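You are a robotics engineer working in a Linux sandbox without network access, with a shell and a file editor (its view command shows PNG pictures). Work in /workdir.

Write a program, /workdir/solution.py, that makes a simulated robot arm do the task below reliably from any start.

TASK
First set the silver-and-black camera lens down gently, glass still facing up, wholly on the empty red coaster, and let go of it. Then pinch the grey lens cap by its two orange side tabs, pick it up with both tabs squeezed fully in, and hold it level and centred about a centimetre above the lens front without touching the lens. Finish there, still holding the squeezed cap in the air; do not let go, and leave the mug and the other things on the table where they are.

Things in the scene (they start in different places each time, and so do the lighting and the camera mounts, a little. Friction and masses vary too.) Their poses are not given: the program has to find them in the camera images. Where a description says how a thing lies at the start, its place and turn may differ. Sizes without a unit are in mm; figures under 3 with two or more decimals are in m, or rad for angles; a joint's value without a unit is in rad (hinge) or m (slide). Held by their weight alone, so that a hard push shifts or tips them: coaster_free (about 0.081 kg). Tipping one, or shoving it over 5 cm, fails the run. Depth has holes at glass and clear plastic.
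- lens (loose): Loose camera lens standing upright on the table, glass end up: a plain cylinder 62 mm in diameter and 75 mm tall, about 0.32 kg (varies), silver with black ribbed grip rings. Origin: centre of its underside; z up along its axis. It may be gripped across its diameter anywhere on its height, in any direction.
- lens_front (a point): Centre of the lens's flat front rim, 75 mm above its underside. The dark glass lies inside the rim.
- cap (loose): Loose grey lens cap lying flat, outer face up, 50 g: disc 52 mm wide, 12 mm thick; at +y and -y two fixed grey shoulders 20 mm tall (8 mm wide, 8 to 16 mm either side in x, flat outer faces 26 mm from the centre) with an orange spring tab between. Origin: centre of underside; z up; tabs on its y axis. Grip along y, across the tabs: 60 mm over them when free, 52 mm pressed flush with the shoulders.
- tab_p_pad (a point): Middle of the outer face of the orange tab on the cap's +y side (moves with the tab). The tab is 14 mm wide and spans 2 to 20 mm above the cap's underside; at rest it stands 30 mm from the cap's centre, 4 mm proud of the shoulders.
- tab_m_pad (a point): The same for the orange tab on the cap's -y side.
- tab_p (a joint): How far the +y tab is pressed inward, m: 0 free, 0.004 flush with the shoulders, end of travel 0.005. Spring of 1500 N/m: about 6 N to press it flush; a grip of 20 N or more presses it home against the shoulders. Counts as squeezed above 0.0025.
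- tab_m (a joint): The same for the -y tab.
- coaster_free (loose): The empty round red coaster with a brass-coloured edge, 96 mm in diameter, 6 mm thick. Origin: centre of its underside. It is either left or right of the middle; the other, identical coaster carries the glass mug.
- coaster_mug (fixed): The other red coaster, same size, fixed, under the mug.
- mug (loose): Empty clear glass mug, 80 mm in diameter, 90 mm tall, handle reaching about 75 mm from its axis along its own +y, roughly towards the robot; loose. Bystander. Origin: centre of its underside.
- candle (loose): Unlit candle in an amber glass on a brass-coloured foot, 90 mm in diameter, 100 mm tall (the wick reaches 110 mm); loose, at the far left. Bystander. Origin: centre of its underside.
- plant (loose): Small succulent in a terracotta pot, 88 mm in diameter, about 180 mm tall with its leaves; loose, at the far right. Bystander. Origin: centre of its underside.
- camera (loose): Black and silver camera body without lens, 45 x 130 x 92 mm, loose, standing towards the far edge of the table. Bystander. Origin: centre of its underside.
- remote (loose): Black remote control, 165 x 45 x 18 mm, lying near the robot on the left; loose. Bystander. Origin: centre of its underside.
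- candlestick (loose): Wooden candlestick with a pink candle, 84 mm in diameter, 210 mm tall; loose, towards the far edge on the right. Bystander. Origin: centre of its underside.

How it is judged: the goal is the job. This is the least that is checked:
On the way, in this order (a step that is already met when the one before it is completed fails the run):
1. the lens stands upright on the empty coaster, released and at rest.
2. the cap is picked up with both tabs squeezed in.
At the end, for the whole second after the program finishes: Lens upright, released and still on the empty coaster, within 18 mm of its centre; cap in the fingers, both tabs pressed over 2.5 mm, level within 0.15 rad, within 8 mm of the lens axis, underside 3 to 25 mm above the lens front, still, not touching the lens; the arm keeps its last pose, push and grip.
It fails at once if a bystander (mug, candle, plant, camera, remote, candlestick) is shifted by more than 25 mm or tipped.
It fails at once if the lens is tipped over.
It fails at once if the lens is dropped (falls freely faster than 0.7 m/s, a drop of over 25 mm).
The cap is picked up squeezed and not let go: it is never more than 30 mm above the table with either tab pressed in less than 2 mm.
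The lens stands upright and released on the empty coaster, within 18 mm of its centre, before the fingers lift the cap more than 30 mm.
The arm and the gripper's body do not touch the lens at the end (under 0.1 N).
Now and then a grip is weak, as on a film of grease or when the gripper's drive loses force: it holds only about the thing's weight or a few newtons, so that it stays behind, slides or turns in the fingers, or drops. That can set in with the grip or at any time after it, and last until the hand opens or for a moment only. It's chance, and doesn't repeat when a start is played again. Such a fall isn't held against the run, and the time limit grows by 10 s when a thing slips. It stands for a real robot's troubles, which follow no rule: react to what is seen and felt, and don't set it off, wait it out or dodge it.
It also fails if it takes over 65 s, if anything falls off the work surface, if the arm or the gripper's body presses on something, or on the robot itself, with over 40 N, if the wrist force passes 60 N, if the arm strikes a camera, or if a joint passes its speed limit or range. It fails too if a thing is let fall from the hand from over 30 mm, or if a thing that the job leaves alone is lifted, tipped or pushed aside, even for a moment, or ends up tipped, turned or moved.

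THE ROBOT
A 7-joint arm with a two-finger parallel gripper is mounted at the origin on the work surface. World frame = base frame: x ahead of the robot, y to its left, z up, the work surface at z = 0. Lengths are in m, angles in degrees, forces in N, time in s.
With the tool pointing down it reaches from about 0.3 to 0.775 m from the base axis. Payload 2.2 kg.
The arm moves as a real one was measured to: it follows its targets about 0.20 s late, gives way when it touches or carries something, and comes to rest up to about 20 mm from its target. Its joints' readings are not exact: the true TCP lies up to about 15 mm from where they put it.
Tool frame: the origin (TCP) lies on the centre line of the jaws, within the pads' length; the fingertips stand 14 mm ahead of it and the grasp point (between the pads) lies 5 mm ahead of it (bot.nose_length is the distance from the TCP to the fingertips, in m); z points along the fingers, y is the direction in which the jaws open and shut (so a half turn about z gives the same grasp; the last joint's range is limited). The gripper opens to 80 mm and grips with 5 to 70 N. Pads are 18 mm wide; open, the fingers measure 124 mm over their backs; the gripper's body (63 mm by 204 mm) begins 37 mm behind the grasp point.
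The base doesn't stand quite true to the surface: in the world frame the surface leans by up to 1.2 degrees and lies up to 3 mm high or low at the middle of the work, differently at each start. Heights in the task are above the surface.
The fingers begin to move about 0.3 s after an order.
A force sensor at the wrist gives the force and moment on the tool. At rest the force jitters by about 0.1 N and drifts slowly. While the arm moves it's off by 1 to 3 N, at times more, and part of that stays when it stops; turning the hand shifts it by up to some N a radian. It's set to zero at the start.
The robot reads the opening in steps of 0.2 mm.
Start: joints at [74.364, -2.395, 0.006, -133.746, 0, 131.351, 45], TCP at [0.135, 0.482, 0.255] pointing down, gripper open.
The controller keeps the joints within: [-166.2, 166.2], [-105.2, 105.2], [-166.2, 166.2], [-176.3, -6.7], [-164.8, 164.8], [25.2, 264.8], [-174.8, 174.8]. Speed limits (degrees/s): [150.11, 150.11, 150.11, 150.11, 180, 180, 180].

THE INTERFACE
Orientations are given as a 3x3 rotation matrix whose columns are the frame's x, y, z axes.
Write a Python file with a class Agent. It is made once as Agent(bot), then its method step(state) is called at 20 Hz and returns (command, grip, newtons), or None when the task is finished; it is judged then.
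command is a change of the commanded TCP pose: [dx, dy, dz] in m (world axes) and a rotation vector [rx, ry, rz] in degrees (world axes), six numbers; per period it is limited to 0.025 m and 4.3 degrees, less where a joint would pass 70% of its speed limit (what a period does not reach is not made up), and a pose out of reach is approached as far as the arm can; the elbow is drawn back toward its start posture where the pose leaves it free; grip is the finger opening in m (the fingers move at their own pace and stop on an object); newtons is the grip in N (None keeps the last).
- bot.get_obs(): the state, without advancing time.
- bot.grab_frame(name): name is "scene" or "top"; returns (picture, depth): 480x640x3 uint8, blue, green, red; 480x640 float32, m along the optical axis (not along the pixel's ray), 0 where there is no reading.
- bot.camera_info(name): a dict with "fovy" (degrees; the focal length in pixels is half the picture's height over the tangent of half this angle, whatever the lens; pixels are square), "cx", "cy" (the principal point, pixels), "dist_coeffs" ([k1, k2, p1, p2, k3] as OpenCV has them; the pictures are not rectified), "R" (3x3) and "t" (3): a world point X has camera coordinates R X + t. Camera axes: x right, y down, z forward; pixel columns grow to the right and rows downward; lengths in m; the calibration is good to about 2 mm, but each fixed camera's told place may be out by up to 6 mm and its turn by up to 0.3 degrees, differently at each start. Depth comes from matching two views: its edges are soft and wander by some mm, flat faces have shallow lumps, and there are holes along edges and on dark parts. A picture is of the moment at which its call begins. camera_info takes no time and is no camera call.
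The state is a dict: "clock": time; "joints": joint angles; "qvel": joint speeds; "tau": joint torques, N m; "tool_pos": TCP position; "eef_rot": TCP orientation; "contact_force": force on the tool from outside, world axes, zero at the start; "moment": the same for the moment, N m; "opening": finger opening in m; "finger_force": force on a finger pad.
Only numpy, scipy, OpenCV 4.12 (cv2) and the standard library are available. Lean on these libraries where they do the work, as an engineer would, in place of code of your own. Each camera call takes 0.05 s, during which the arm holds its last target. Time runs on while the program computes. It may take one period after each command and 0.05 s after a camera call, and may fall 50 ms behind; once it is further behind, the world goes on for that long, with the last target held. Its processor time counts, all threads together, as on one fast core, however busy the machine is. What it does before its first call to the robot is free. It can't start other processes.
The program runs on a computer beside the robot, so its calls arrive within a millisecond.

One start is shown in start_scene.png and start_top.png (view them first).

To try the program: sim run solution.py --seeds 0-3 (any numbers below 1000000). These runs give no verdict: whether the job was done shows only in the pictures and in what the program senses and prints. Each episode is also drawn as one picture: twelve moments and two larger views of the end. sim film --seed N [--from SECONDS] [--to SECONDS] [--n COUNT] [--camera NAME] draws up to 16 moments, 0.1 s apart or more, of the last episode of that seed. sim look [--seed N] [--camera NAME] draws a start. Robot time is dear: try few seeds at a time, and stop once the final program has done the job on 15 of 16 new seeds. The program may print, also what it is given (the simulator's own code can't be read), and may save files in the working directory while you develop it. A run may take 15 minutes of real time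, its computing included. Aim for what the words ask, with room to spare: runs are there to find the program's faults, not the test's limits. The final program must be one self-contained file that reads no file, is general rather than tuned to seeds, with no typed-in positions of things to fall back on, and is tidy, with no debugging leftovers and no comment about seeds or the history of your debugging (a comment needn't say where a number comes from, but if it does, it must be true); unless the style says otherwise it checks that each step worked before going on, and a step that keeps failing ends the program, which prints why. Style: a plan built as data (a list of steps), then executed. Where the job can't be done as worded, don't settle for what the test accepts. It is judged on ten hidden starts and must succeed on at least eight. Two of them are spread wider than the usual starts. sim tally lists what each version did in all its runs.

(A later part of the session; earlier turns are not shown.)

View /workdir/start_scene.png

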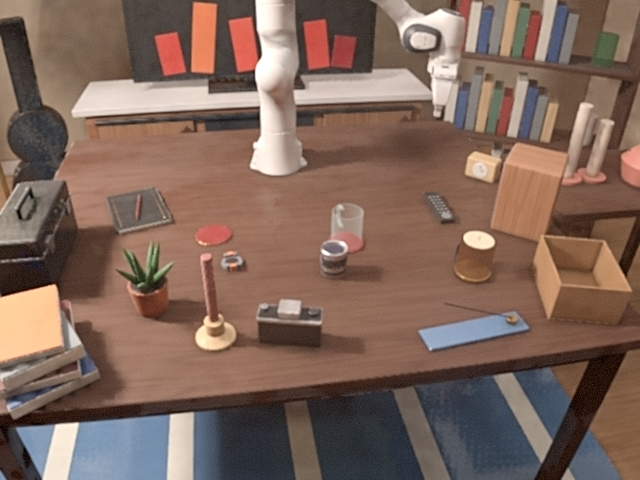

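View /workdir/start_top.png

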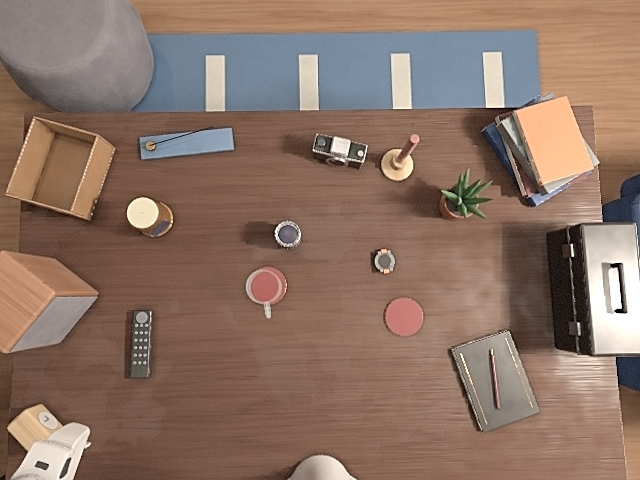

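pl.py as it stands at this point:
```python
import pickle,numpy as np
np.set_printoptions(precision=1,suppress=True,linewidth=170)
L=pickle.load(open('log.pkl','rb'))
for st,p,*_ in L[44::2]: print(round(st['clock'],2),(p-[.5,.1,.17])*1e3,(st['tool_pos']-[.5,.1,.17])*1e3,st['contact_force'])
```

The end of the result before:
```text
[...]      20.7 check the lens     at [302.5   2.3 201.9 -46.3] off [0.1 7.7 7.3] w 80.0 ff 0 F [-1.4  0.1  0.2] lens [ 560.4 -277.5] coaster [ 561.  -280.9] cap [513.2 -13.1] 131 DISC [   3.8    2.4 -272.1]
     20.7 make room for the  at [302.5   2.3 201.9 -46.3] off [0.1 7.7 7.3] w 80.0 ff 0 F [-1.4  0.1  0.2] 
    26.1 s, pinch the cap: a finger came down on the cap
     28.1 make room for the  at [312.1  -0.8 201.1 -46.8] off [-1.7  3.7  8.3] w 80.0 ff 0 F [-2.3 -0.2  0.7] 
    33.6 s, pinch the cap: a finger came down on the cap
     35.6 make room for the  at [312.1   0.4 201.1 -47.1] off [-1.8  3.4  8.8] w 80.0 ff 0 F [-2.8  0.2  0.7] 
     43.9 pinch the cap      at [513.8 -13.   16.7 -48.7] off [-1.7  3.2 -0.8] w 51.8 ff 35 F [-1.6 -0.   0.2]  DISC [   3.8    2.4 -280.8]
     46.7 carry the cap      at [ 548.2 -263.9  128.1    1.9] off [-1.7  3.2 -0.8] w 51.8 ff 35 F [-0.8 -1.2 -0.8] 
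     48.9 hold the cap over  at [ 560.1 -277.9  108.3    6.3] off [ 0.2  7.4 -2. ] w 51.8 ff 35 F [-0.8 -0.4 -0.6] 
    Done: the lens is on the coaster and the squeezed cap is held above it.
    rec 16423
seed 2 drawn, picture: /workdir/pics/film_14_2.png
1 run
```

View /workdir/pics/film_14_2.png

```bash
cd /workdir; cat > pl.py <<'E'
import pickle,numpy as np,sys
np.set_printoptions(precision=1,suppress=True,linewidth=170)
L=pickle.load(open(f'data/r{sys.argv[1]}.pkl','rb'))['log']
for st,ref,p in L[::int(sys.argv[4])]:
  if float(sys.argv[2])<st['clock']<float(sys.argv[3]): print('%.2f'%st['clock'],ref*[1e3,1e3,1e3,57.3],(st['tool_pos']-ref[:3])*1e3,(p-ref[:3])*1e3,st['contact_force'],'%.1f %.0f'%(st['opening']*1e3,st['finger_force']))
E
python3 pl.py 16423 2.5 19 3; python3 pl.py 16423 37 50 2
```

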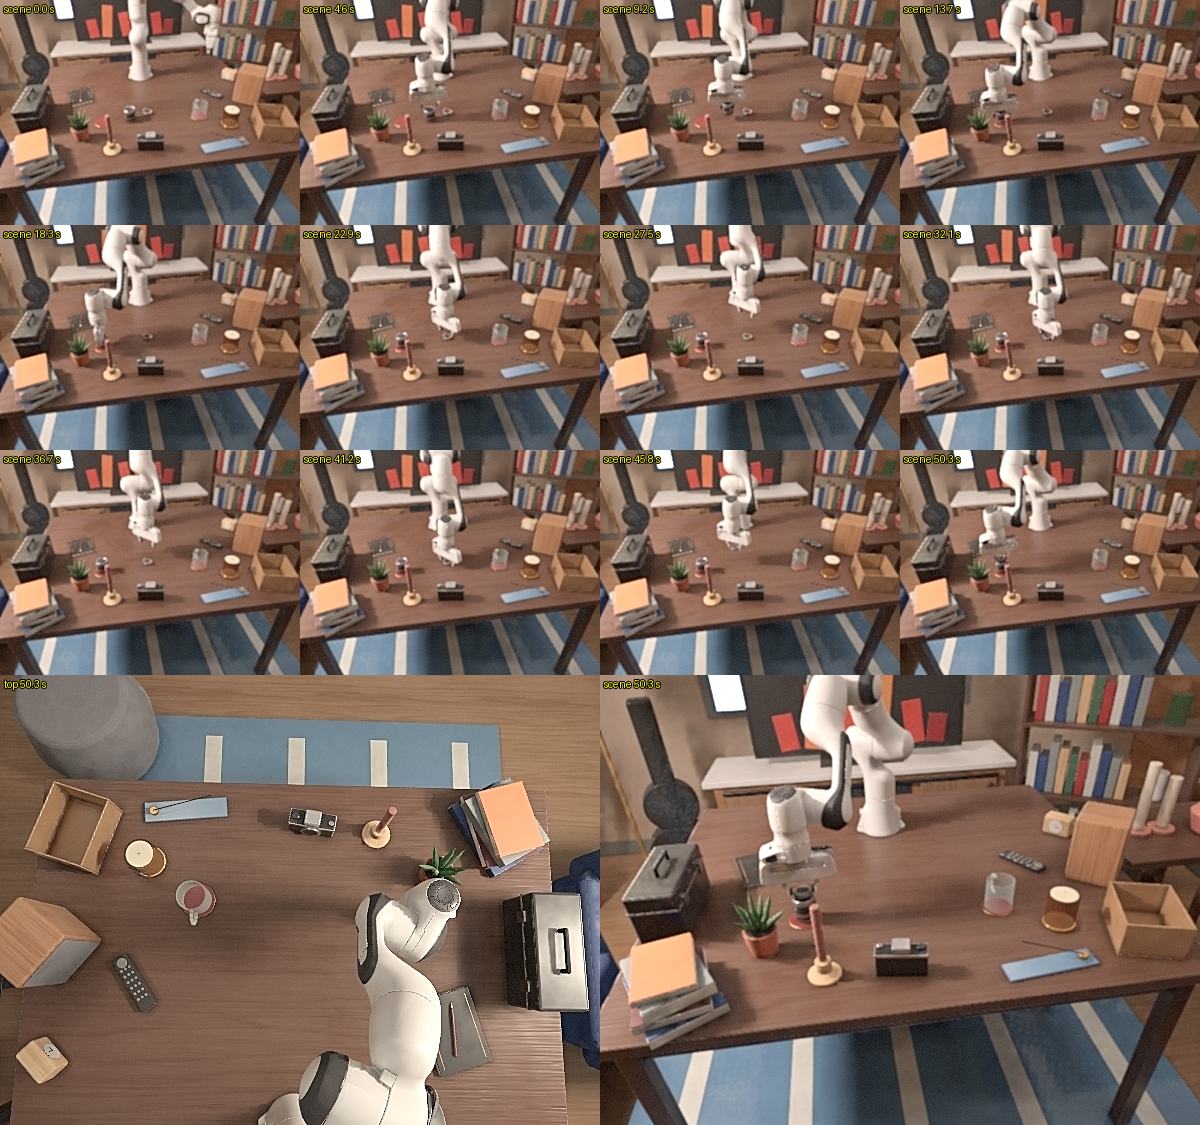

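```text
2.64 [491.  -23.6 151.7  12.6] [-54.1  56.6  20.2] [-0.2 -0.6  1.2] [-0.9 -1.3 -0.8] 80.0 0
2.79 [512.6 -54.  145.7   8.9] [-49.8  52.4  19.5] [ 0.3 -0.6  0.9] [-0.7 -0.5 -3.4] 80.0 0
2.94 [531.1 -80.  140.5   5.7] [-43.8  44.4  17.5] [ 0.8 -0.5  0.4] [-0.7 -0.1 -0.1] 80.0 0
3.09 [ 545.9 -100.9  136.4    3.1] [-37.2  35.6  14.4] [ 1.6 -0.3 -0. ] [-0.3  0.   0. ] 80.0 0
3.24 [ 556.6 -116.   133.5    1.3] [-30.   27.3  10.7] [ 2.9 -0.2 -0.6] [-0.4 -2.3 -0.7] 80.0 0
3.39 [ 562.7 -124.5  131.8    0.2] [-21.3  17.9   6.8] [ 5.1 -0.3 -1.4] [-0.9 -1.   0.9] 80.0 0
3.54 [ 563.9 -126.2  131.4    0. ] [-11.2   7.3   2.6] [ 8.7 -0.8 -1.9] [ 0.8 -0.2  0.1] 80.0 0
3.69 [ 563.9 -126.2  131.4    0. ] [-3.2  1.5 -0.6] [ 9.4 -1.6 -0.9] [-0.9 -1.2  0.4] 80.0 0
3.84 [ 563.9 -126.2  131.4    0. ] [ 1.6  0.8 -2. ] [ 6.5 -1.9  0.8] [-1.  -0.4  0.4] 80.0 0
3.99 [ 563.8 -126.2  130.3    0. ] [ 3.1  1.6 -1.1] [ 5.2 -2.6  1.3] [-0.6 -0.3 -0. ] 80.0 0
4.24 [ 562.9 -126.7  117.     0. ] [ 3.7  2.4 10.8] [ 4.9 -3.2  2.7] [-0.9 -0.6  0. ] 80.0 0
4.39 [ 561.9 -127.2  101.1    0. ] [ 3.8  2.1 24.8] [ 5.1 -3.   2.1] [-1.4 -0.8  0.5] 80.0 0
4.54 [ 561.6 -127.4   96.8    0. ] [ 1.9  2.2 19.6] [ 4.8 -3.7 -0.8] [-1.8 -0.5  0.5] 80.0 0
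4.69 [ 561.6 -127.4   96.8    0. ] [0.5 1.1 5.8] [ 4.6 -4.4 -4.3] [-0.9 -0.8  0.7] 80.0 0
4.84 [ 561.6 -127.4   96.8    0. ] [ 0.2 -0.1 -2.9] [ 4.7 -3.8  0.5] [-0.7  0.4 -0.7] 80.0 0
4.99 [ 561.6 -127.4   96.8    0. ] [ 0.8 -0.4 -4.5] [ 4.  -3.5  3.7] [-1.1 -0.7 -0.4] 80.0 0
5.14 [ 561.6 -127.4   96.8    0. ] [ 1.4 -0.3 -4.1] [ 3.1 -3.4  5.7] [-1.1 -0.7 -0.1] 80.0 0
5.29 [ 561.6 -127.4   96.8    0. ] [ 2.1 -0.2 -2.2] [ 1.7 -3.3  6.1] [-1.1 -0.2 -0.4] 80.0 0
5.44 [ 561.6 -127.4   96.8    0. ] [ 2.8 -0.6 -0.3] [-0.1 -2.8  5.4] [-1.1 -0.3  0.3] 80.0 0
5.59 [ 561.6 -127.4   96.8    0. ] [ 2.5 -0.9  0.1] [-1.3 -2.2  5.1] [-1.2 -0.1  0.1] 80.0 0
5.74 [ 561.6 -127.4   96.8    0. ] [ 1.3 -0.5 -0.8] [-1.4 -2.1  5.9] [-0.6 -0.6  0.1] 80.0 0
5.89 [ 561.6 -127.4   90.8    0. ] [0.5 0.1 4.9] [-1.3 -2.4  6.5] [-0.8 -0.8  0.2] 80.0 0
6.04 [ 561.6 -127.4   84.8    0. ] [ 0.1  0.4 10.2] [-1.2 -2.7  6.2] [-0.8 -0.1  0.3] 80.0 0
6.19 [ 561.6 -127.4   78.8    0. ] [-1.5  0.6 14.1] [-0.1 -3.   3.3] [-1.  -0.4  0.1] 80.0 0
6.34 [ 561.6 -127.4   72.8    0. ] [-2.9  0.7 16.3] [ 1.5 -3.3  0. ] [-1.   0.2  0.2] 80.0 0
6.49 [ 561.6 -127.4   66.8    0. ] [-3.5  0.8 14.5] [ 3.  -3.7 -1.2] [-0.5 -0.4  0.7] 80.0 0
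6.64 [ 561.6 -127.4   60.8    0. ] [-4.7  1.1 11.1] [ 5.2 -4.2 -0.5] [-1.7 -1.  -0.8] 80.0 0
6.79 [ 561.6 -127.4   55.8    0. ] [-5.   1.2  8.8] [ 7.4 -4.7  0. ] [-0.4  0.  -0.2] 80.0 0
6.94 [ 561.6 -127.4   55.8    0. ] [-3.1  0.8  4.3] [ 8.7 -5.1 -1.1] [-0.6 -0.2  0.3] 80.0 0
7.09 [ 561.6 -127.4   55.8    0. ] [-1.   0.2  1.6] [ 8.3 -4.9 -2.3] [-0.9 -0.5 -0.1] 80.0 0
7.24 [ 561.6 -127.4   55.8    0. ] [ 0.1 -0.2 -0. ] [ 7.7 -4.6 -1.6] [-0.8 -0.8  0.2] 80.0 0
7.39 [ 561.6 -127.4   55.8    0. ] [ 0.1 -0.1 -0.6] [ 7.8 -4.7 -1.6] [-1.2 -0.4  0.2] 80.0 0
7.54 [ 561.6 -127.4   55.8    0. ] [ 0.2 -0.1 -0.6] [ 7.8 -4.7 -1.6] [-1.  -0.4 -0. ] 80.0 0
7.69 [ 561.6 -127.4   55.8    0. ] [ 0.3 -0.1 -0.7] [ 7.8 -4.7 -1.6] [-1.2 -0.4  0.2] 73.8 0
7.84 [ 561.6 -127.4   55.8    0. ] [ 0.3 -0.3 -0.7] [ 7.8 -4.7 -1.6] [-1.6 -1.1 -0.1] 61.3 35
7.99 [ 561.8 -127.7   58.8   -0. ] [ 0.  -0.  -3.7] [ 7.8 -4.7 -1.6] [-2.7 -0.1  2.5] 61.1 35
8.14 [ 561.8 -127.7   73.5   -0. ] [  0.1  -0.  -18.4] [ 7.8 -4.7 -1.6] [-3.7  0.4  2.4] 61.1 35
8.29 [ 561.8 -127.7   90.    -0. ] [  0.9  -0.3 -34.1] [ 7.6 -4.6  0.2] [-1.6 -0.1 -4.2] 61.1 35
8.44 [ 561.8 -127.7   97.8   -0. ] [  4.   -1.  -34.4] [ 6.  -4.3  6.2] [-0.1 -1.6 -4.6] 61.1 35
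8.59 [ 561.8 -127.7   97.8   -0. ] [  6.4  -1.2 -18.8] [ 1.1 -3.4 17. ] [-0.  -0.7 -5.3] 61.1 35
8.74 [ 561.8 -127.7   97.8   -0. ] [ 7.3 -1.3 -2.8] [-3.3 -2.6 13.9] [ 0.7 -0.3 -4. ] 61.1 35
8.89 [ 561.8 -131.3   97.7   -0. ] [4.4 2.5 5.2] [-4.3 -2.1  7.6] [-0.6 -0.5 -2.2] 61.1 35
9.04 [ 561.5 -148.1   97.5   -0. ] [-1.7 19.8  2. ] [-1.5 -2.4  8.9] [-1.  -0.2 -3.7] 61.1 35
9.19 [ 561.1 -174.3   97.1   -0. ] [-4.8 39.5  0.9] [-0.9 -2.6  9.3] [ 0.3  1.1 -4.5] 61.1 35
9.34 [ 560.6 -205.2   96.6   -0. ] [-7.  52.   2.6] [-0.5 -2.9  9.1] [-0.4  1.4 -2.5] 61.1 35
9.49 [ 560.1 -236.1   96.2   -0. ] [-8.1 53.9  4.9] [-0.  -2.9  8.8] [-0.2 -0.5 -4.1] 61.1 35
9.64 [ 559.7 -262.3   95.8   -0. ] [-9.2 47.5  5.6] [ 0.7 -3.   8.4] [ 0.2 -2.7 -3.7] 61.1 35
9.79 [ 559.4 -279.1   95.5   -0. ] [-9.7 34.5  5. ] [ 2.2 -3.1  7.8] [-1.2 -2.1 -3.8] 61.1 35
9.94 [ 559.3 -282.7   95.5    0. ] [-9.  15.4  3.5] [ 6.6 -4.1  6.3] [-1.3 -2.4 -4.2] 61.1 35
10.09 [ 559.3 -282.7   95.5    0. ] [-6.3  3.5  1.7] [10.4 -6.   5.4] [-0.8 -1.7 -3. ] 61.1 35
10.24 [ 559.3 -282.7   95.5    0. ] [-0.9  1.2 -0.2] [ 8.6 -6.   6.4] [-1.1 -1.3 -3.2] 61.1 35
10.39 [ 559.3 -282.7   95.5    0. ] [ 2.5  1.6 -1.4] [ 7.6 -5.7  6.5] [-0.7 -0.2 -3.6] 61.1 35
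10.64 [ 559.5 -284.5   95.5    0. ] [ 2.1  3.2 -1.5] [ 5.4 -7.1  8. ] [-0.9 -0.5 -3.4] 61.1 35
10.79 [ 559.5 -284.5   90.2    0. ] [1.7 2.5 3.7] [ 4.8 -7.1  8.7] [-0.9 -0.5 -3.5] 61.1 35
10.94 [ 559.5 -284.5   85.     0. ] [0.5 0.4 8.6] [ 5.2 -7.2  8.3] [-1.  -0.7 -3.2] 61.1 35
11.09 [ 559.5 -284.5   79.7    0. ] [-0.9 -0.1 11.2] [ 6.  -7.   6.4] [-1.4 -0.5 -3. ] 61.1 35
11.24 [ 559.5 -284.5   74.5    0. ] [-2.5  1.5 10.6] [ 7.6 -8.1  5.7] [-1.1 -0.9 -3.1] 61.1 35
11.39 [ 559.5 -284.5   70.     0. ] [-2.7  2.4  8.6] [ 8.9 -9.5  6. ] [-1.3 -1.  -3.7] 61.1 35
11.54 [ 559.5 -284.5   70.     0. ] [-1.4  1.4  3.1] [  9.2 -10.    5.9] [-0.6 -0.8 -3.5] 61.1 35
11.69 [ 559.5 -284.5   69.3    0. ] [-0.3 -0.1  0.7] [ 9.  -9.2  5.9] [-1.  -0.6 -3.9] 61.1 35
11.84 [ 559.5 -284.5   67.     0. ] [ 0.3 -0.7  2.4] [ 8.5 -8.6  6.5] [-0.7 -0.7 -3.5] 61.1 35
11.99 [ 559.5 -284.5   64.8    0. ] [ 0.9 -0.4  4.5] [ 7.8 -8.5  5.7] [-1.  -0.5 -3.1] 61.1 35
12.14 [ 559.5 -284.5   62.5    0. ] [ 1.2 -0.2  5.2] [ 7.1 -8.5  4.6] [-0.7 -0.2 -3.8] 61.1 35
12.29 [ 559.5 -284.5   60.3    0. ] [ 0.9 -0.4  4.2] [ 6.8 -8.2  4.8] [-0.7 -0.8 -3.6] 61.1 35
12.44 [ 559.5 -284.5   58.     0. ] [ 0.4 -0.6  3. ] [ 6.8 -7.8  5.7] [-0.5 -0.6 -3.6] 61.1 35
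12.59 [ 559.5 -284.5   55.8    0. ] [ 0.6 -0.5  4.2] [ 6.4 -7.6  5.1] [-1.1 -0.6 -2.7] 61.1 35
12.74 [ 559.5 -284.5   53.5    0. ] [ 0.7 -0.6  6.4] [ 6.1 -7.3  2.9] [-1.6  0.1 -0.4] 61.1 35
12.89 [ 560.4 -285.1   59.9    0.2] [ 0.3 -0.1 -0. ] [ 6.5 -7.6  4.4] [-1.9  0.3  0.3] 61.1 35
13.04 [ 560.4 -285.1   59.9    0.2] [ 0.3 -0.1 -0. ] [ 6.5 -7.6  4.4] [-1.8  0.1  0.2] 61.1 35
13.19 [ 560.4 -285.1   59.9    0.2] [ 0.3 -0.2 -0. ] [ 6.5 -7.6  4.4] [-1.8 -0.1 -0.1] 61.1 35
13.34 [ 560.4 -285.1   59.9    0.2] [ 0.3 -0.2 -0. ] [ 6.5 -7.6  4.4] [-1.7 -0.1  0.1] 61.1 35
13.49 [ 560.4 -285.1   59.9    0.2] [ 1.1 -0.4  0.6] [ 6.5 -7.6  4.4] [-0.9 -0.4 -0. ] 72.0 0
13.64 [ 560.4 -285.1   59.9    0.2] [ 1.7 -0.9  1.2] [ 6.5 -7.6  4.4] [-0.7 -0.5  0.1] 79.7 0
13.79 [ 560.4 -285.1   64.1    0.2] [ 1.7 -1.1 -3.1] [ 4.9 -6.7  3.3] [-0.9 -0.7 -0.2] 80.0 0
13.94 [ 560.4 -285.1   72.     0.2] [  1.7  -1.1 -10.9] [ 4.6 -6.5  3. ] [-0.7 -0.3 -0.3] 80.0 0
14.09 [ 560.4 -285.1   72.    -1.7] [ 2.8 -1.5 -8.1] [ 2.7 -5.5  6.5] [-0.1 -0.7 -0.1] 80.0 0
14.24 [ 560.4 -285.1   72.    -6.8] [ 4.6 -2.5 -3.4] [-0.1 -3.9  8.3] [-1.4 -0.5 -0.2] 80.0 0
14.39 [ 560.4 -285.1   72.   -14.6] [ 5.4 -2.9  0.6] [-2.3 -2.8  6.5] [-0.5 -1.2 -0.5] 80.0 0
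14.54 [ 560.4 -285.2   72.   -24.3] [ 3.1 -3.3  0.9] [-2.5 -1.8  6.1] [-2.2 -1.  -0.6] 80.0 0
14.69 [ 560.5 -285.2   72.   -35.2] [ 0.3 -3.8 -0.8] [-1.7 -0.6  6.8] [-0.7 -0.5  0.9] 80.0 0
14.84 [ 560.5 -285.2   72.   -46.7] [ 0.1 -2.4 -0.9] [-1.7 -0.3  7.1] [-1.5 -0.2 -0.5] 80.0 0
14.99 [ 560.5 -285.2   72.   -58.1] [ 0.7 -0.5 -0.3] [-2.  -0.6  7. ] [-2.4 -0.8  0. ] 80.0 0
15.14 [ 560.6 -285.2   72.   -68.7] [0.4 0.1 0.5] [-2.1 -0.8  6.7] [-1.2  0.3  0.6] 80.0 0
15.29 [ 560.6 -285.2   72.   -77.8] [-0.3 -0.1  1.3] [-1.9 -0.7  6.1] [-2.1 -0.1  0.8] 80.0 0
15.44 [ 560.6 -285.3   72.   -84.8] [-0.8 -0.1  2.1] [-1.4 -0.7  5. ] [-1.3  0.2  0.5] 80.0 0
15.59 [ 560.6 -285.3   72.   -88.9] [-0.9  0.4  2.6] [-0.9 -1.   3.6] [-1.4  0.1  0.4] 80.0 0
15.74 [ 560.6 -285.3   72.   -89.8] [-0.9  1.   2.7] [-0.5 -1.8  2.1] [-1.1  0.9  0.7] 80.0 0
15.89 [ 560.6 -285.3   72.   -89.8] [-1.   1.1  2.6] [ 0.1 -2.4  0.7] [-1.2  0.5  0.3] 80.0 0
16.04 [ 560.6 -285.3   72.   -89.8] [-1.2  1.1  2. ] [ 0.8 -3.  -0. ] [-1.5  0.2  0.2] 80.0 0
16.19 [ 560.6 -285.3   72.   -89.8] [-1.7  1.3  0.9] [ 1.9 -3.7  0. ] [-1.3  0.5 -0.1] 80.0 0
16.34 [ 560.6 -285.3   72.   -89.8] [-1.8  1.8  0. ] [ 2.9 -4.9  0.4] [-1.2  0.2  0.4] 80.0 0
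16.49 [ 560.6 -285.3   72.   -89.8] [-2.2  1.6 -0.6] [ 4.2 -5.6  1. ] [-1.4  0.1 -0.2] 80.0 0
16.64 [ 560.6 -285.3   72.   -89.8] [-1.9  0.8 -0.5] [ 5.1 -5.7  1.2] [-1.5  0.4 -0.1] 80.0 0
16.79 [ 560.6 -285.3   72.   -89.8] [-0.7  0.6  0.2] [ 3.9 -5.2  0.9] [-1.5  0.2  0. ] 80.0 0
16.94 [ 560.6 -285.3   72.   -89.8] [-0.6  0.9 -0.2] [ 3.9 -5.2  0.9] [-1.5  0.4  0.3] 80.0 0
17.09 [ 560.6 -285.3   72.   -89.8] [-0.8  1.  -0.6] [ 3.9 -5.2  0.9] [-1.5  0.5  0.1] 73.8 0
17.24 [ 560.6 -285.3   72.   -89.8] [-0.5  1.  -0.6] [ 3.9 -5.2  0.9] [-1.9  1.   1.3] 61.6 10
17.49 [ 560.2 -284.3   71.4  -90.1] [ 0.2 -0.2  0. ] [ 3.9 -5.2  0.9] [-2.9  1.5  2.9] 61.1 35
17.64 [ 560.2 -284.3   71.4  -90.1] [ 0.2 -0.1 -0. ] [ 3.9 -5.2  0.9] [-2.8  0.7  3.2] 61.1 35
17.79 [ 560.2 -284.3   71.4  -90.1] [ 0.3 -0.2 -0. ] [ 3.9 -5.2  0.9] [-2.1  0.4 -0.4] 63.3 0
17.94 [ 560.2 -284.3   71.4  -90.1] [ 0.4  0.3 -0.3] [ 3.9 -5.2  0.9] [-1.5  0.3  0.1] 76.7 0
18.09 [ 560.2 -284.3   71.4  -90.1] [ 0.3  0.3 -0.5] [ 3.9 -5.2  0.9] [-1.2  0.4  0.1] 79.8 0
18.24 [ 560.2 -284.3   81.4  -90.1] [  0.2   0.3 -10.8] [ 3.7 -5.6  1.6] [-1.2  0.7  0.2] 80.0 0
18.39 [ 560.2 -284.3  101.5  -90.1] [  0.5  -0.4 -30.1] [ 3.7 -5.4  1.6] [-1.6 -0.  -1. ] 80.0 0
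18.54 [ 560.2 -284.3  116.6  -90.1] [  3.1  -1.7 -35.9] [ 3.  -5.   3.2] [-1.3  1.5 -1.8] 80.0 0
18.69 [ 557.7 -281.5  118.7  -89.7] [  7.6  -5.1 -19. ] [ 0.1 -3.7  7.8] [-0.4 -0.   1.4] 80.0 0
18.84 [ 545.4 -267.8  122.4  -87.5] [ 20.7 -18.6  -6. ] [-0.8 -3.5  6.1] [0.  0.3 0.2] 80.0 0
18.99 [ 524.9 -245.   128.7  -83.9] [ 34.9 -35.   -6.9] [-0.3 -3.7  5.4] [-0.1  0.5 -0.7] 80.0 0
37.09 [515.1 -16.5  59.  -48.7] [-8.7  1.6  0.2] [13.6 -4.8 -4.2] [ 0.1 -0.2 -0.2] 80.0 0
37.19 [515.1 -16.5  59.  -48.7] [-0.7  0.4 -4.1] [ 9.7 -4.3 -0.6] [-0.9 -0.9 -0.9] 80.0 0
37.29 [515.1 -16.5  59.  -48.7] [ 4.4 -0.6 -4.7] [ 5.5 -3.6  1.4] [-0.4 -0.5 -0.2] 80.0 0
37.39 [515.1 -16.5  59.  -48.7] [ 5.3 -0.9 -4.2] [ 3.1 -3.1  2.5] [-1.9  0.2  0.1] 80.0 0
37.49 [515.1 -16.5  59.  -48.7] [ 5.4 -0.9 -4.1] [ 1.3 -2.8  3.9] [-1.6 -0.  -0.1] 80.0 0
37.59 [515.1 -16.5  59.  -48.7] [ 5.3 -0.9 -4. ] [-0.5 -2.5  5.3] [-1.4 -0.1  0.1] 80.0 0
37.69 [515.1 -16.5  59.  -48.7] [ 4.8 -0.9 -3.6] [-1.9 -2.2  6.3] [-1.8 -0.3 -0.1] 80.0 0
37.79 [515.1 -16.5  59.  -48.7] [ 3.7 -0.9 -2.7] [-2.6 -1.9  6.8] [-1.1  0.2  0.1] 80.0 0
37.89 [515.1 -16.5  59.  -48.7] [ 2.5 -0.8 -1.6] [-0.4 -2.4  5.1] [-1.7 -0.4  0.4] 80.0 0
38.09 [515.  -16.4  54.8 -48.7] [ 1.8 -0.8  3.7] [-2.  -1.7  5.7] [-1.6 -0.  -0.2] 80.0 0
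38.19 [515.  -16.3  46.1 -48.7] [ 1.7 -0.9 12.2] [-2.1 -1.7  5.8] [-1.3  0.2 -0.1] 80.0 0
38.29 [514.9 -16.3  38.9 -48.7] [ 0.3 -0.9 18.5] [-1.6 -1.6  5.7] [-2.4 -0.5 -0.2] 80.0 0
38.39 [514.9 -16.3  37.8 -48.7] [-2.2 -0.8 17.4] [-0.3 -1.4  3.2] [-1.1 -0.1  0.4] 80.0 0
38.49 [514.9 -16.3  37.8 -48.7] [-4.  -0.8 13.2] [ 2.2 -1.  -2.6] [-1.6 -0.2 -0.7] 80.0 0
38.59 [514.9 -16.3  37.8 -48.7] [-5.2 -0.7  8.3] [ 4.7 -0.8 -5.5] [-1.   0.4  0.6] 80.0 0
38.69 [514.9 -16.3  37.8 -48.7] [-5.7 -0.4  3.2] [ 7.  -0.8 -4. ] [-1.9 -0.1 -0.4] 80.0 0
38.79 [514.9 -16.3  37.8 -48.7] [-5.1  0.1 -0.9] [ 8.4 -1.1 -1.4] [-1.7  0.4 -0.8] 80.0 0
38.89 [514.9 -16.3  37.8 -48.7] [-3.1  0.4 -2.4] [ 8.5 -1.4  0.2] [-1.9 -0.3 -0.7] 80.0 0
38.99 [514.9 -16.3  37.8 -48.7] [-0.4  0.2 -1.4] [ 7.2 -1.3  0.2] [-1.5 -0.2 -0.2] 80.0 0
39.09 [514.9 -16.3  37.8 -48.7] [ 1.6 -0.2 -0.3] [ 5.6 -1.1 -0.3] [-1.1  0.  -0.2] 80.0 0
39.19 [514.9 -16.3  37.8 -48.7] [ 1.8 -0.5 -0.2] [ 4.9 -0.8 -0.3] [-1.6  0.1 -0.1] 80.0 0
39.29 [514.9 -16.3  37.8 -48.7] [ 1.8 -0.5 -0.2] [ 4.3 -0.6 -0.3] [-1.4 -0.2 -0. ] 80.0 0
39.39 [514.9 -16.3  37.8 -48.7] [ 1.8 -0.2 -0.2] [ 3.7 -0.7 -0.2] [-1.8  0.1 -0. ] 80.0 0
39.49 [514.9 -16.3  37.8 -48.7] [ 1.8  0.  -0.2] [ 3.1 -0.8 -0.2] [-1.5  0.1  0. ] 80.0 0
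39.59 [514.9 -16.3  37.8 -48.7] [ 1.8  0.1 -0.2] [ 2.5 -0.9 -0.1] [-1.5 -0.1 -0.1] 80.0 0
39.69 [514.9 -16.3  37.8 -48.7] [ 1.8  0.  -0.2] [ 1.8 -0.9 -0.1] [-1.5 -0.  -0.1] 80.0 0
39.79 [514.9 -16.3  37.8 -48.7] [ 1.8 -0.1 -0.2] [ 1.3 -0.7  0. ] [-1.3 -0.   0.1] 80.0 0
39.89 [514.9 -16.3  37.8 -48.7] [ 1.5 -0.2 -0.3] [ 0.9 -0.6  0.2] [-1.4 -0.1 -0.2] 80.0 0
39.99 [514.9 -16.3  35.6 -48.7] [ 1.1 -0.2  1.7] [ 0.7 -0.6  0.5] [-1.6  0.1 -0. ] 80.0 0
40.09 [514.9 -16.3  33.4 -48.7] [ 0.7 -0.   3.6] [ 0.7 -0.6  0.8] [-1.6 -0.1 -0.1] 80.0 0
40.19 [514.9 -16.3  31.2 -48.7] [0.1 0.1 5.5] [ 1.  -0.7  0.6] [-1.4 -0.2 -0.1] 80.0 0
40.29 [514.9 -16.3  29.  -48.7] [-0.6  0.2  7.2] [ 1.5 -0.8 -0.8] [-1.5  0.  -0.1] 80.0 0
40.39 [514.9 -16.3  26.8 -48.7] [-1.1  0.1  8.2] [ 2.1 -0.8 -2.1] [-0.9 -0.1  0. ] 80.0 0
40.49 [514.9 -16.3  24.6 -48.7] [-1.7  0.1  8.1] [ 2.9 -0.8 -2.9] [-1.8 -0.1  0.1] 80.0 0
40.59 [514.9 -16.3  22.4 -48.7] [-2.3  0.   7. ] [ 3.9 -0.8 -2.9] [-1.  -0.2 -0.5] 80.0 0
40.69 [514.9 -16.3  20.2 -48.7] [-3.1  0.1  5.8] [ 5.2 -0.8 -2.4] [-1.2  0.4  0.1] 80.0 0
40.79 [514.9 -16.3  18.  -48.7] [-3.8  0.1  5.1] [ 6.7 -0.9 -1.9] [-1.4  0.3  0.3] 80.0 0
40.89 [514.9 -16.3  15.8 -48.7] [-3.5  0.2  5.3] [ 7.7 -1.  -1.9] [-1.3  0.1 -0. ] 80.0 0
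40.99 [514.9 -16.3  13.6 -48.7] [-2.4  0.2  6. ] [ 7.9 -1.1 -2.5] [-1.2  0.1  0.5] 80.0 0
41.09 [514.9 -16.3  11.4 -48.7] [-1.4  0.1  7.2] [ 7.8 -1.1 -3.5] [-8.7 -0.2  7.2] 80.0 4
41.19 [514.6 -16.2  20.7 -48.7] [-0.9  0.1 -2.2] [ 7.1 -1.  -2.5] [-6.  -0.4  6.4] 80.0 3
41.29 [514.9 -16.3  21.5 -48.7] [-1.2  0.1 -3. ] [ 7.1 -1.  -2.6] [-5.7 -0.3  5.6] 80.0 3
41.39 [514.9 -16.3  21.5 -48.7] [-1.2  0.1 -3. ] [ 7.3 -1.  -2. ] [-5.3 -0.3  4.7] 80.0 2
41.49 [514.9 -16.3  21.5 -48.7] [-1.2  0.1 -3. ] [ 8.2 -1.1  0.2] [-5.4 -0.3  4.7] 80.0 2
41.59 [514.9 -16.3  21.5 -48.7] [-1.2  0.1 -2.9] [ 8.6 -1.2  1.2] [-5.  -0.3  3.2] 80.0 2
41.69 [514.9 -16.3  21.5 -48.7] [-0.3  0.1 -2.5] [ 8.3 -1.2  1.8] [-1.5 -0.3 -0.2] 80.0 0
41.79 [514.9 -16.3  21.5 -48.7] [ 1.8  0.  -1.3] [ 6.6 -1.2  1.7] [-1.5  0.3 -0.6] 80.0 0
41.89 [514.9 -16.3  21.5 -48.7] [ 2.8 -0.  -0.8] [ 5.1 -1.1  1.7] [-1.5 -0.1 -0. ] 80.0 0
41.99 [514.9 -16.3  21.5 -48.7] [ 2.9 -0.  -0.8] [ 4.1 -1.1  2. ] [-1.5  0.1  0.1] 80.0 0
42.09 [514.9 -16.3  21.5 -48.7] [ 2.9 -0.  -0.8] [ 3.1 -1.1  2.2] [-1.6 -0.  -0.1] 80.0 0
42.19 [514.9 -16.3  21.5 -48.7] [ 2.8 -0.1 -0.8] [ 2.2 -1.1  2.5] [-1.5  0.1 -0.1] 80.0 0
42.29 [514.9 -16.3  21.5 -48.7] [ 2.8 -0.1 -0.8] [ 1.2 -1.   2.8] [-1.7 -0.1  0. ] 80.0 0
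42.39 [514.9 -16.3  21.5 -48.7] [ 2.8 -0.1 -0.8] [ 0.3 -1.   3.1] [-1.5 -0.2  0. ] 80.0 0
42.49 [514.9 -16.3  21.5 -48.7] [ 2.5 -0.1 -1. ] [-0.5 -1.   3.5] [-1.4 -0.1 -0. ] 80.0 0
42.59 [514.9 -16.3  21.5 -48.7] [ 1.9 -0.  -1.3] [-0.8 -1.   4.1] [-1.4 -0.2  0.1] 80.0 0
42.69 [514.9 -16.3  21.5 -48.7] [ 1.4 -0.  -1.6] [-1.  -1.   4.7] [-1.5 -0.4  0. ] 80.0 0
42.79 [514.9 -16.3  21.5 -48.7] [ 1.1 -0.  -1.7] [-1.2 -1.   5.4] [-1.6 -0.1  0.1] 80.0 0
42.89 [514.9 -16.3  21.5 -48.7] [ 1.  -0.  -1.7] [-1.5 -1.   6. ] [-1.3 -0.  -0. ] 80.0 0
42.99 [514.9 -16.3  21.5 -48.7] [ 1.1 -0.  -1.5] [-1.9 -1.   6.4] [-1.5 -0.1  0.1] 80.0 0
43.09 [514.9 -16.3  21.5 -48.7] [ 1.  -0.  -1.1] [-2.2 -1.   6.6] [-1.6 -0.2  0.2] 80.0 0
43.19 [514.9 -16.3  21.5 -48.7] [ 0.8 -0.  -0.7] [-1.6 -1.   5.9] [-1.3 -0.2  0.3] 80.0 0
43.29 [514.9 -16.3  21.5 -48.7] [ 0.6  0.  -0.4] [-1.6 -1.   5.9] [-1.7 -0.2 -0. ] 80.0 0
43.39 [514.9 -16.3  21.5 -48.7] [ 0.6  0.  -0.3] [-1.6 -1.   5.9] [-1.4 -0.2 -0.1] 80.0 0
43.49 [514.9 -16.3  21.5 -48.7] [ 0.6  0.  -0.3] [-1.6 -1.   5.9] [-1.5  0.1  0. ] 77.8 0
43.59 [514.9 -16.3  21.5 -48.7] [ 0.6  0.  -0.3] [-1.6 -1.   5.9] [-1.5 -0.1 -0. ] 69.1 0
43.69 [514.9 -16.3  21.5 -48.7] [ 0.5  0.  -0.4] [-1.6 -1.   5.9] [-1.4  0.3  0.3] 59.3 1
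43.79 [514.9 -16.3  21.5 -48.7] [ 0.6  0.1 -0.3] [-1.6 -1.   5.9] [-1.4 -0.2  0.1] 51.8 35
43.89 [515.5 -16.2  21.9 -48.7] [ 0.   0.  -0.7] [-1.6 -1.   5.9] [-1.6 -0.   0.2] 51.8 35
43.99 [515.5 -16.2  26.6 -48.7] [-0.  -0.  -5.4] [-1.6 -1.   5.9] [-1.4 -0.   0.2] 51.8 35
44.09 [515.5 -16.2  33.7 -48.7] [  0.1  -0.  -12.4] [-1.7 -1.   5.9] [-1.2 -0.1 -0.6] 51.8 35
44.19 [515.5 -16.2  40.8 -48.7] [  0.8  -0.  -17.9] [-2.  -1.   6.3] [-1.6 -0.3 -0.8] 51.8 35
44.29 [515.5 -16.2  45.5 -48.7] [  1.7  -0.  -18.5] [-2.6 -1.   7.5] [-1.2  0.3 -1. ] 51.8 35
44.39 [515.5 -16.2  47.6 -48.7] [  2.5  -0.  -14.1] [-3.7 -0.9  9.1] [-1.7  0.5 -0.6] 51.8 35
44.49 [515.5 -16.2  57.3 -48.7] [  2.8  -0.  -16.5] [-4.3 -0.9  9.2] [-1.  -0.  -0.4] 51.8 35
44.59 [515.5 -16.2  73.3 -48.7] [  2.2   0.  -26.1] [-3.9 -1.   8. ] [-1.4  0.7 -0.7] 51.8 35
44.69 [515.5 -16.2  91.9 -48.7] [  1.5   0.1 -37.7] [-3.8 -1.   7.8] [-2.   0.2 -1.7] 51.8 35
44.79 [515.5 -16.2 109.7 -48.7] [  1.9   0.2 -44.6] [-3.8 -1.   7.9] [-1.2  0.5 -1.6] 51.8 35
44.89 [515.5 -16.2 123.  -48.7] [  3.3   0.2 -42.3] [-4.2 -1.   8.2] [-2.4  0.1 -0.5] 51.8 35
44.99 [515.5 -16.2 128.2 -48.7] [  4.7   0.3 -29. ] [-5.  -1.   8.6] [-1.8 -1.7 -2.4] 51.8 35
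45.09 [516.  -19.  128.2 -48.2] [  4.4   3.1 -11.4] [-7.2 -1.2  8.5] [-0.9 -0.3  0.2] 51.8 35
45.19 [517.4 -26.9 128.1 -46.5] [ 1.5 11.1  0.8] [-7.7 -1.3  7.1] [-2.1 -0.1  0.7] 51.8 35
45.29 [519.5 -39.3 127.9 -43.9] [-3.5 22.3  5.5] [-6.5 -1.2  6.2] [-1.6  1.8  0.1] 51.8 35
45.39 [522.4 -55.3 127.7 -40.6] [-8.5 34.   5.3] [-5.9 -1.4  6.3] [-2.2  1.5 -1. ] 51.8 35
45.49 [525.7 -74.4 127.4 -36.6] [-12.8  43.6   5.2] [-5.6 -1.5  6.3] [-2.4  0.6 -1.8] 51.8 35
45.59 [529.5 -95.7 127.2 -32.2] [-17.2  50.3   5.6] [-5.2 -1.5  6.2] [-3.  -0.1 -1.9] 51.8 35
45.69 [ 533.5 -118.7  126.8  -27.4] [-20.5  54.7   6.5] [-4.8 -1.4  6. ] [-1.3 -0.7  0.2] 51.8 35
45.79 [ 537.7 -142.5  126.5  -22.4] [-22.3  57.5   7.6] [-4.5 -1.4  5.8] [-5.   0.6 -0.2] 51.8 35
45.89 [ 541.9 -166.5  126.2  -17.5] [-23.2  58.9   8.4] [-4.2 -1.4  5.6] [-2.5 -1.2 -0.9] 51.8 35
45.99 [ 546.1 -189.9  125.9  -12.6] [-23.5  58.7   8.7] [-3.8 -1.3  5.4] [-1.5 -1.5  0.2] 51.8 35
46.09 [ 550.  -212.2  125.6   -7.9] [-23.4  56.9   8.7] [-3.4 -1.3  5.2] [-2.4  0.1  0.8] 51.8 35
46.19 [ 553.5 -232.5  125.3   -3.7] [-23.1  53.4   8.4] [-2.9 -1.3  4.9] [-1.4  0.3  1.1] 51.8 35
46.29 [ 556.6 -250.1  125.1   -0. ] [-22.3  48.2   8. ] [-2.3 -1.3  4.6] [-1.5 -1.8 -1.7] 51.8 35
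46.39 [ 559.2 -264.4  124.9    2.9] [-21.   41.6   7.5] [-1.4 -1.3  4.1] [-2.4 -1.9 -0.5] 51.8 35
46.49 [ 561.  -274.6  124.8    5.1] [-18.8  33.7   6.7] [-0.1 -1.4  3.5] [-1.8 -1.1 -0.3] 51.8 35
46.59 [ 561.9 -280.   124.7    6.2] [-15.9  24.3   5.7] [ 2.2 -1.9  2.5] [-1.  -2.6 -1.1] 51.8 35
46.69 [ 562.  -280.8  124.7    6.3] [-12.1  13.7   4.5] [ 6.2 -3.4  0.9] [-0.8 -1.2 -0.8] 51.8 35
46.79 [ 562.  -280.8  124.7    6.3] [-8.2  6.4  3. ] [ 9.  -5.3 -0. ] [-2.  -2.  -0.2] 51.8 35
46.89 [ 562.  -280.8  124.7    6.3] [-3.8  2.9  1.3] [ 8.4 -6.   0.4] [-0.6 -1.3 -0.1] 51.8 35
46.99 [ 562.  -280.8  124.7    6.3] [ 0.3  1.8 -0.4] [ 6.1 -6.   1.4] [ 0.2 -0.5 -1. ] 51.8 35
47.09 [ 562.  -280.8  124.7    6.3] [ 2.3  1.1 -1.5] [ 6.1 -5.2  1.3] [-0.6 -0.4 -0.9] 51.8 35
47.19 [ 562.  -280.9  124.4    6.3] [ 2.5  1.1 -1.5] [ 4.2 -5.9  2.7] [-1.1 -0.5 -0.7] 51.8 35
47.49 [ 561.7 -281.5  122.2    6.3] [2.8 1.7 0.7] [ 3.4 -6.2  3.3] [-1.1 -0.5 -0.5] 51.8 35
47.59 [ 561.2 -282.6  118.7    6.3] [3.2 2.7 4.1] [ 2.7 -6.5  3.7] [-1.2 -0.6 -0.5] 51.8 35
47.69 [ 560.8 -283.7  115.1    6.3] [3.6 3.7 7.8] [ 2.1 -6.8  3.4] [-0.9 -0.2 -0.4] 51.8 35
47.79 [ 560.4 -284.6  112.1    6.3] [ 3.6  4.1 10. ] [ 1.5 -7.4  2. ] [-1.2 -0.4 -0.3] 51.8 35
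47.89 [ 560.2 -285.   110.9    6.3] [2.3 3.5 8.9] [ 1.3 -8.1  0.4] [-0.9  0.2  0. ] 51.8 35
47.99 [ 560.2 -285.   110.9    6.3] [0.3 2.3 5.3] [ 2.  -8.6 -0.6] [-1.  -0.8 -0.9] 51.8 35
48.09 [ 560.2 -285.   110.9    6.3] [-1.5  1.4  1.6] [ 3.4 -8.9 -0.3] [-0.5 -1.1 -0.7] 51.8 35
48.19 [ 560.2 -285.   110.9    6.3] [-2.2  0.9 -0.7] [ 4.4 -9.   0.9] [-1.  -0.5 -0.9] 51.8 35
48.29 [ 560.2 -285.   110.9    6.3] [-1.8  0.6 -1.3] [ 4.9 -9.   1.7] [-0.8 -0.2 -0.7] 51.8 35
48.39 [ 560.2 -285.   110.9    6.3] [-1.2  0.2 -0.9] [ 5.  -8.9  1.8] [-0.8 -0.3 -0.5] 51.8 35
48.49 [ 560.2 -285.   110.9    6.3] [-0.7 -0.1 -0.6] [ 4.9 -8.7  1.9] [-0.8 -0.5 -0.3] 51.8 35
48.59 [ 560.2 -285.   110.9    6.3] [-0.4 -0.2 -0.5] [ 4.6 -8.7  1.6] [-0.7 -0.4 -0.8] 51.8 35
48.69 [ 560.2 -285.   110.9    6.3] [-0.2 -0.4 -0.4] [ 4.6 -8.7  1.6] [-0.8 -0.  -0.5] 51.8 35
48.79 [ 560.2 -285.   110.9    6.3] [-0.2 -0.4 -0.4] [ 4.6 -8.7  1.6] [-0.8 -0.3 -0.5] 51.8 35
48.89 [ 560.2 -285.   110.9    6.3] [-0.2 -0.3 -0.4] [ 4.6 -8.7  1.6] [-0.8 -0.4 -0.6] 51.8 35
```

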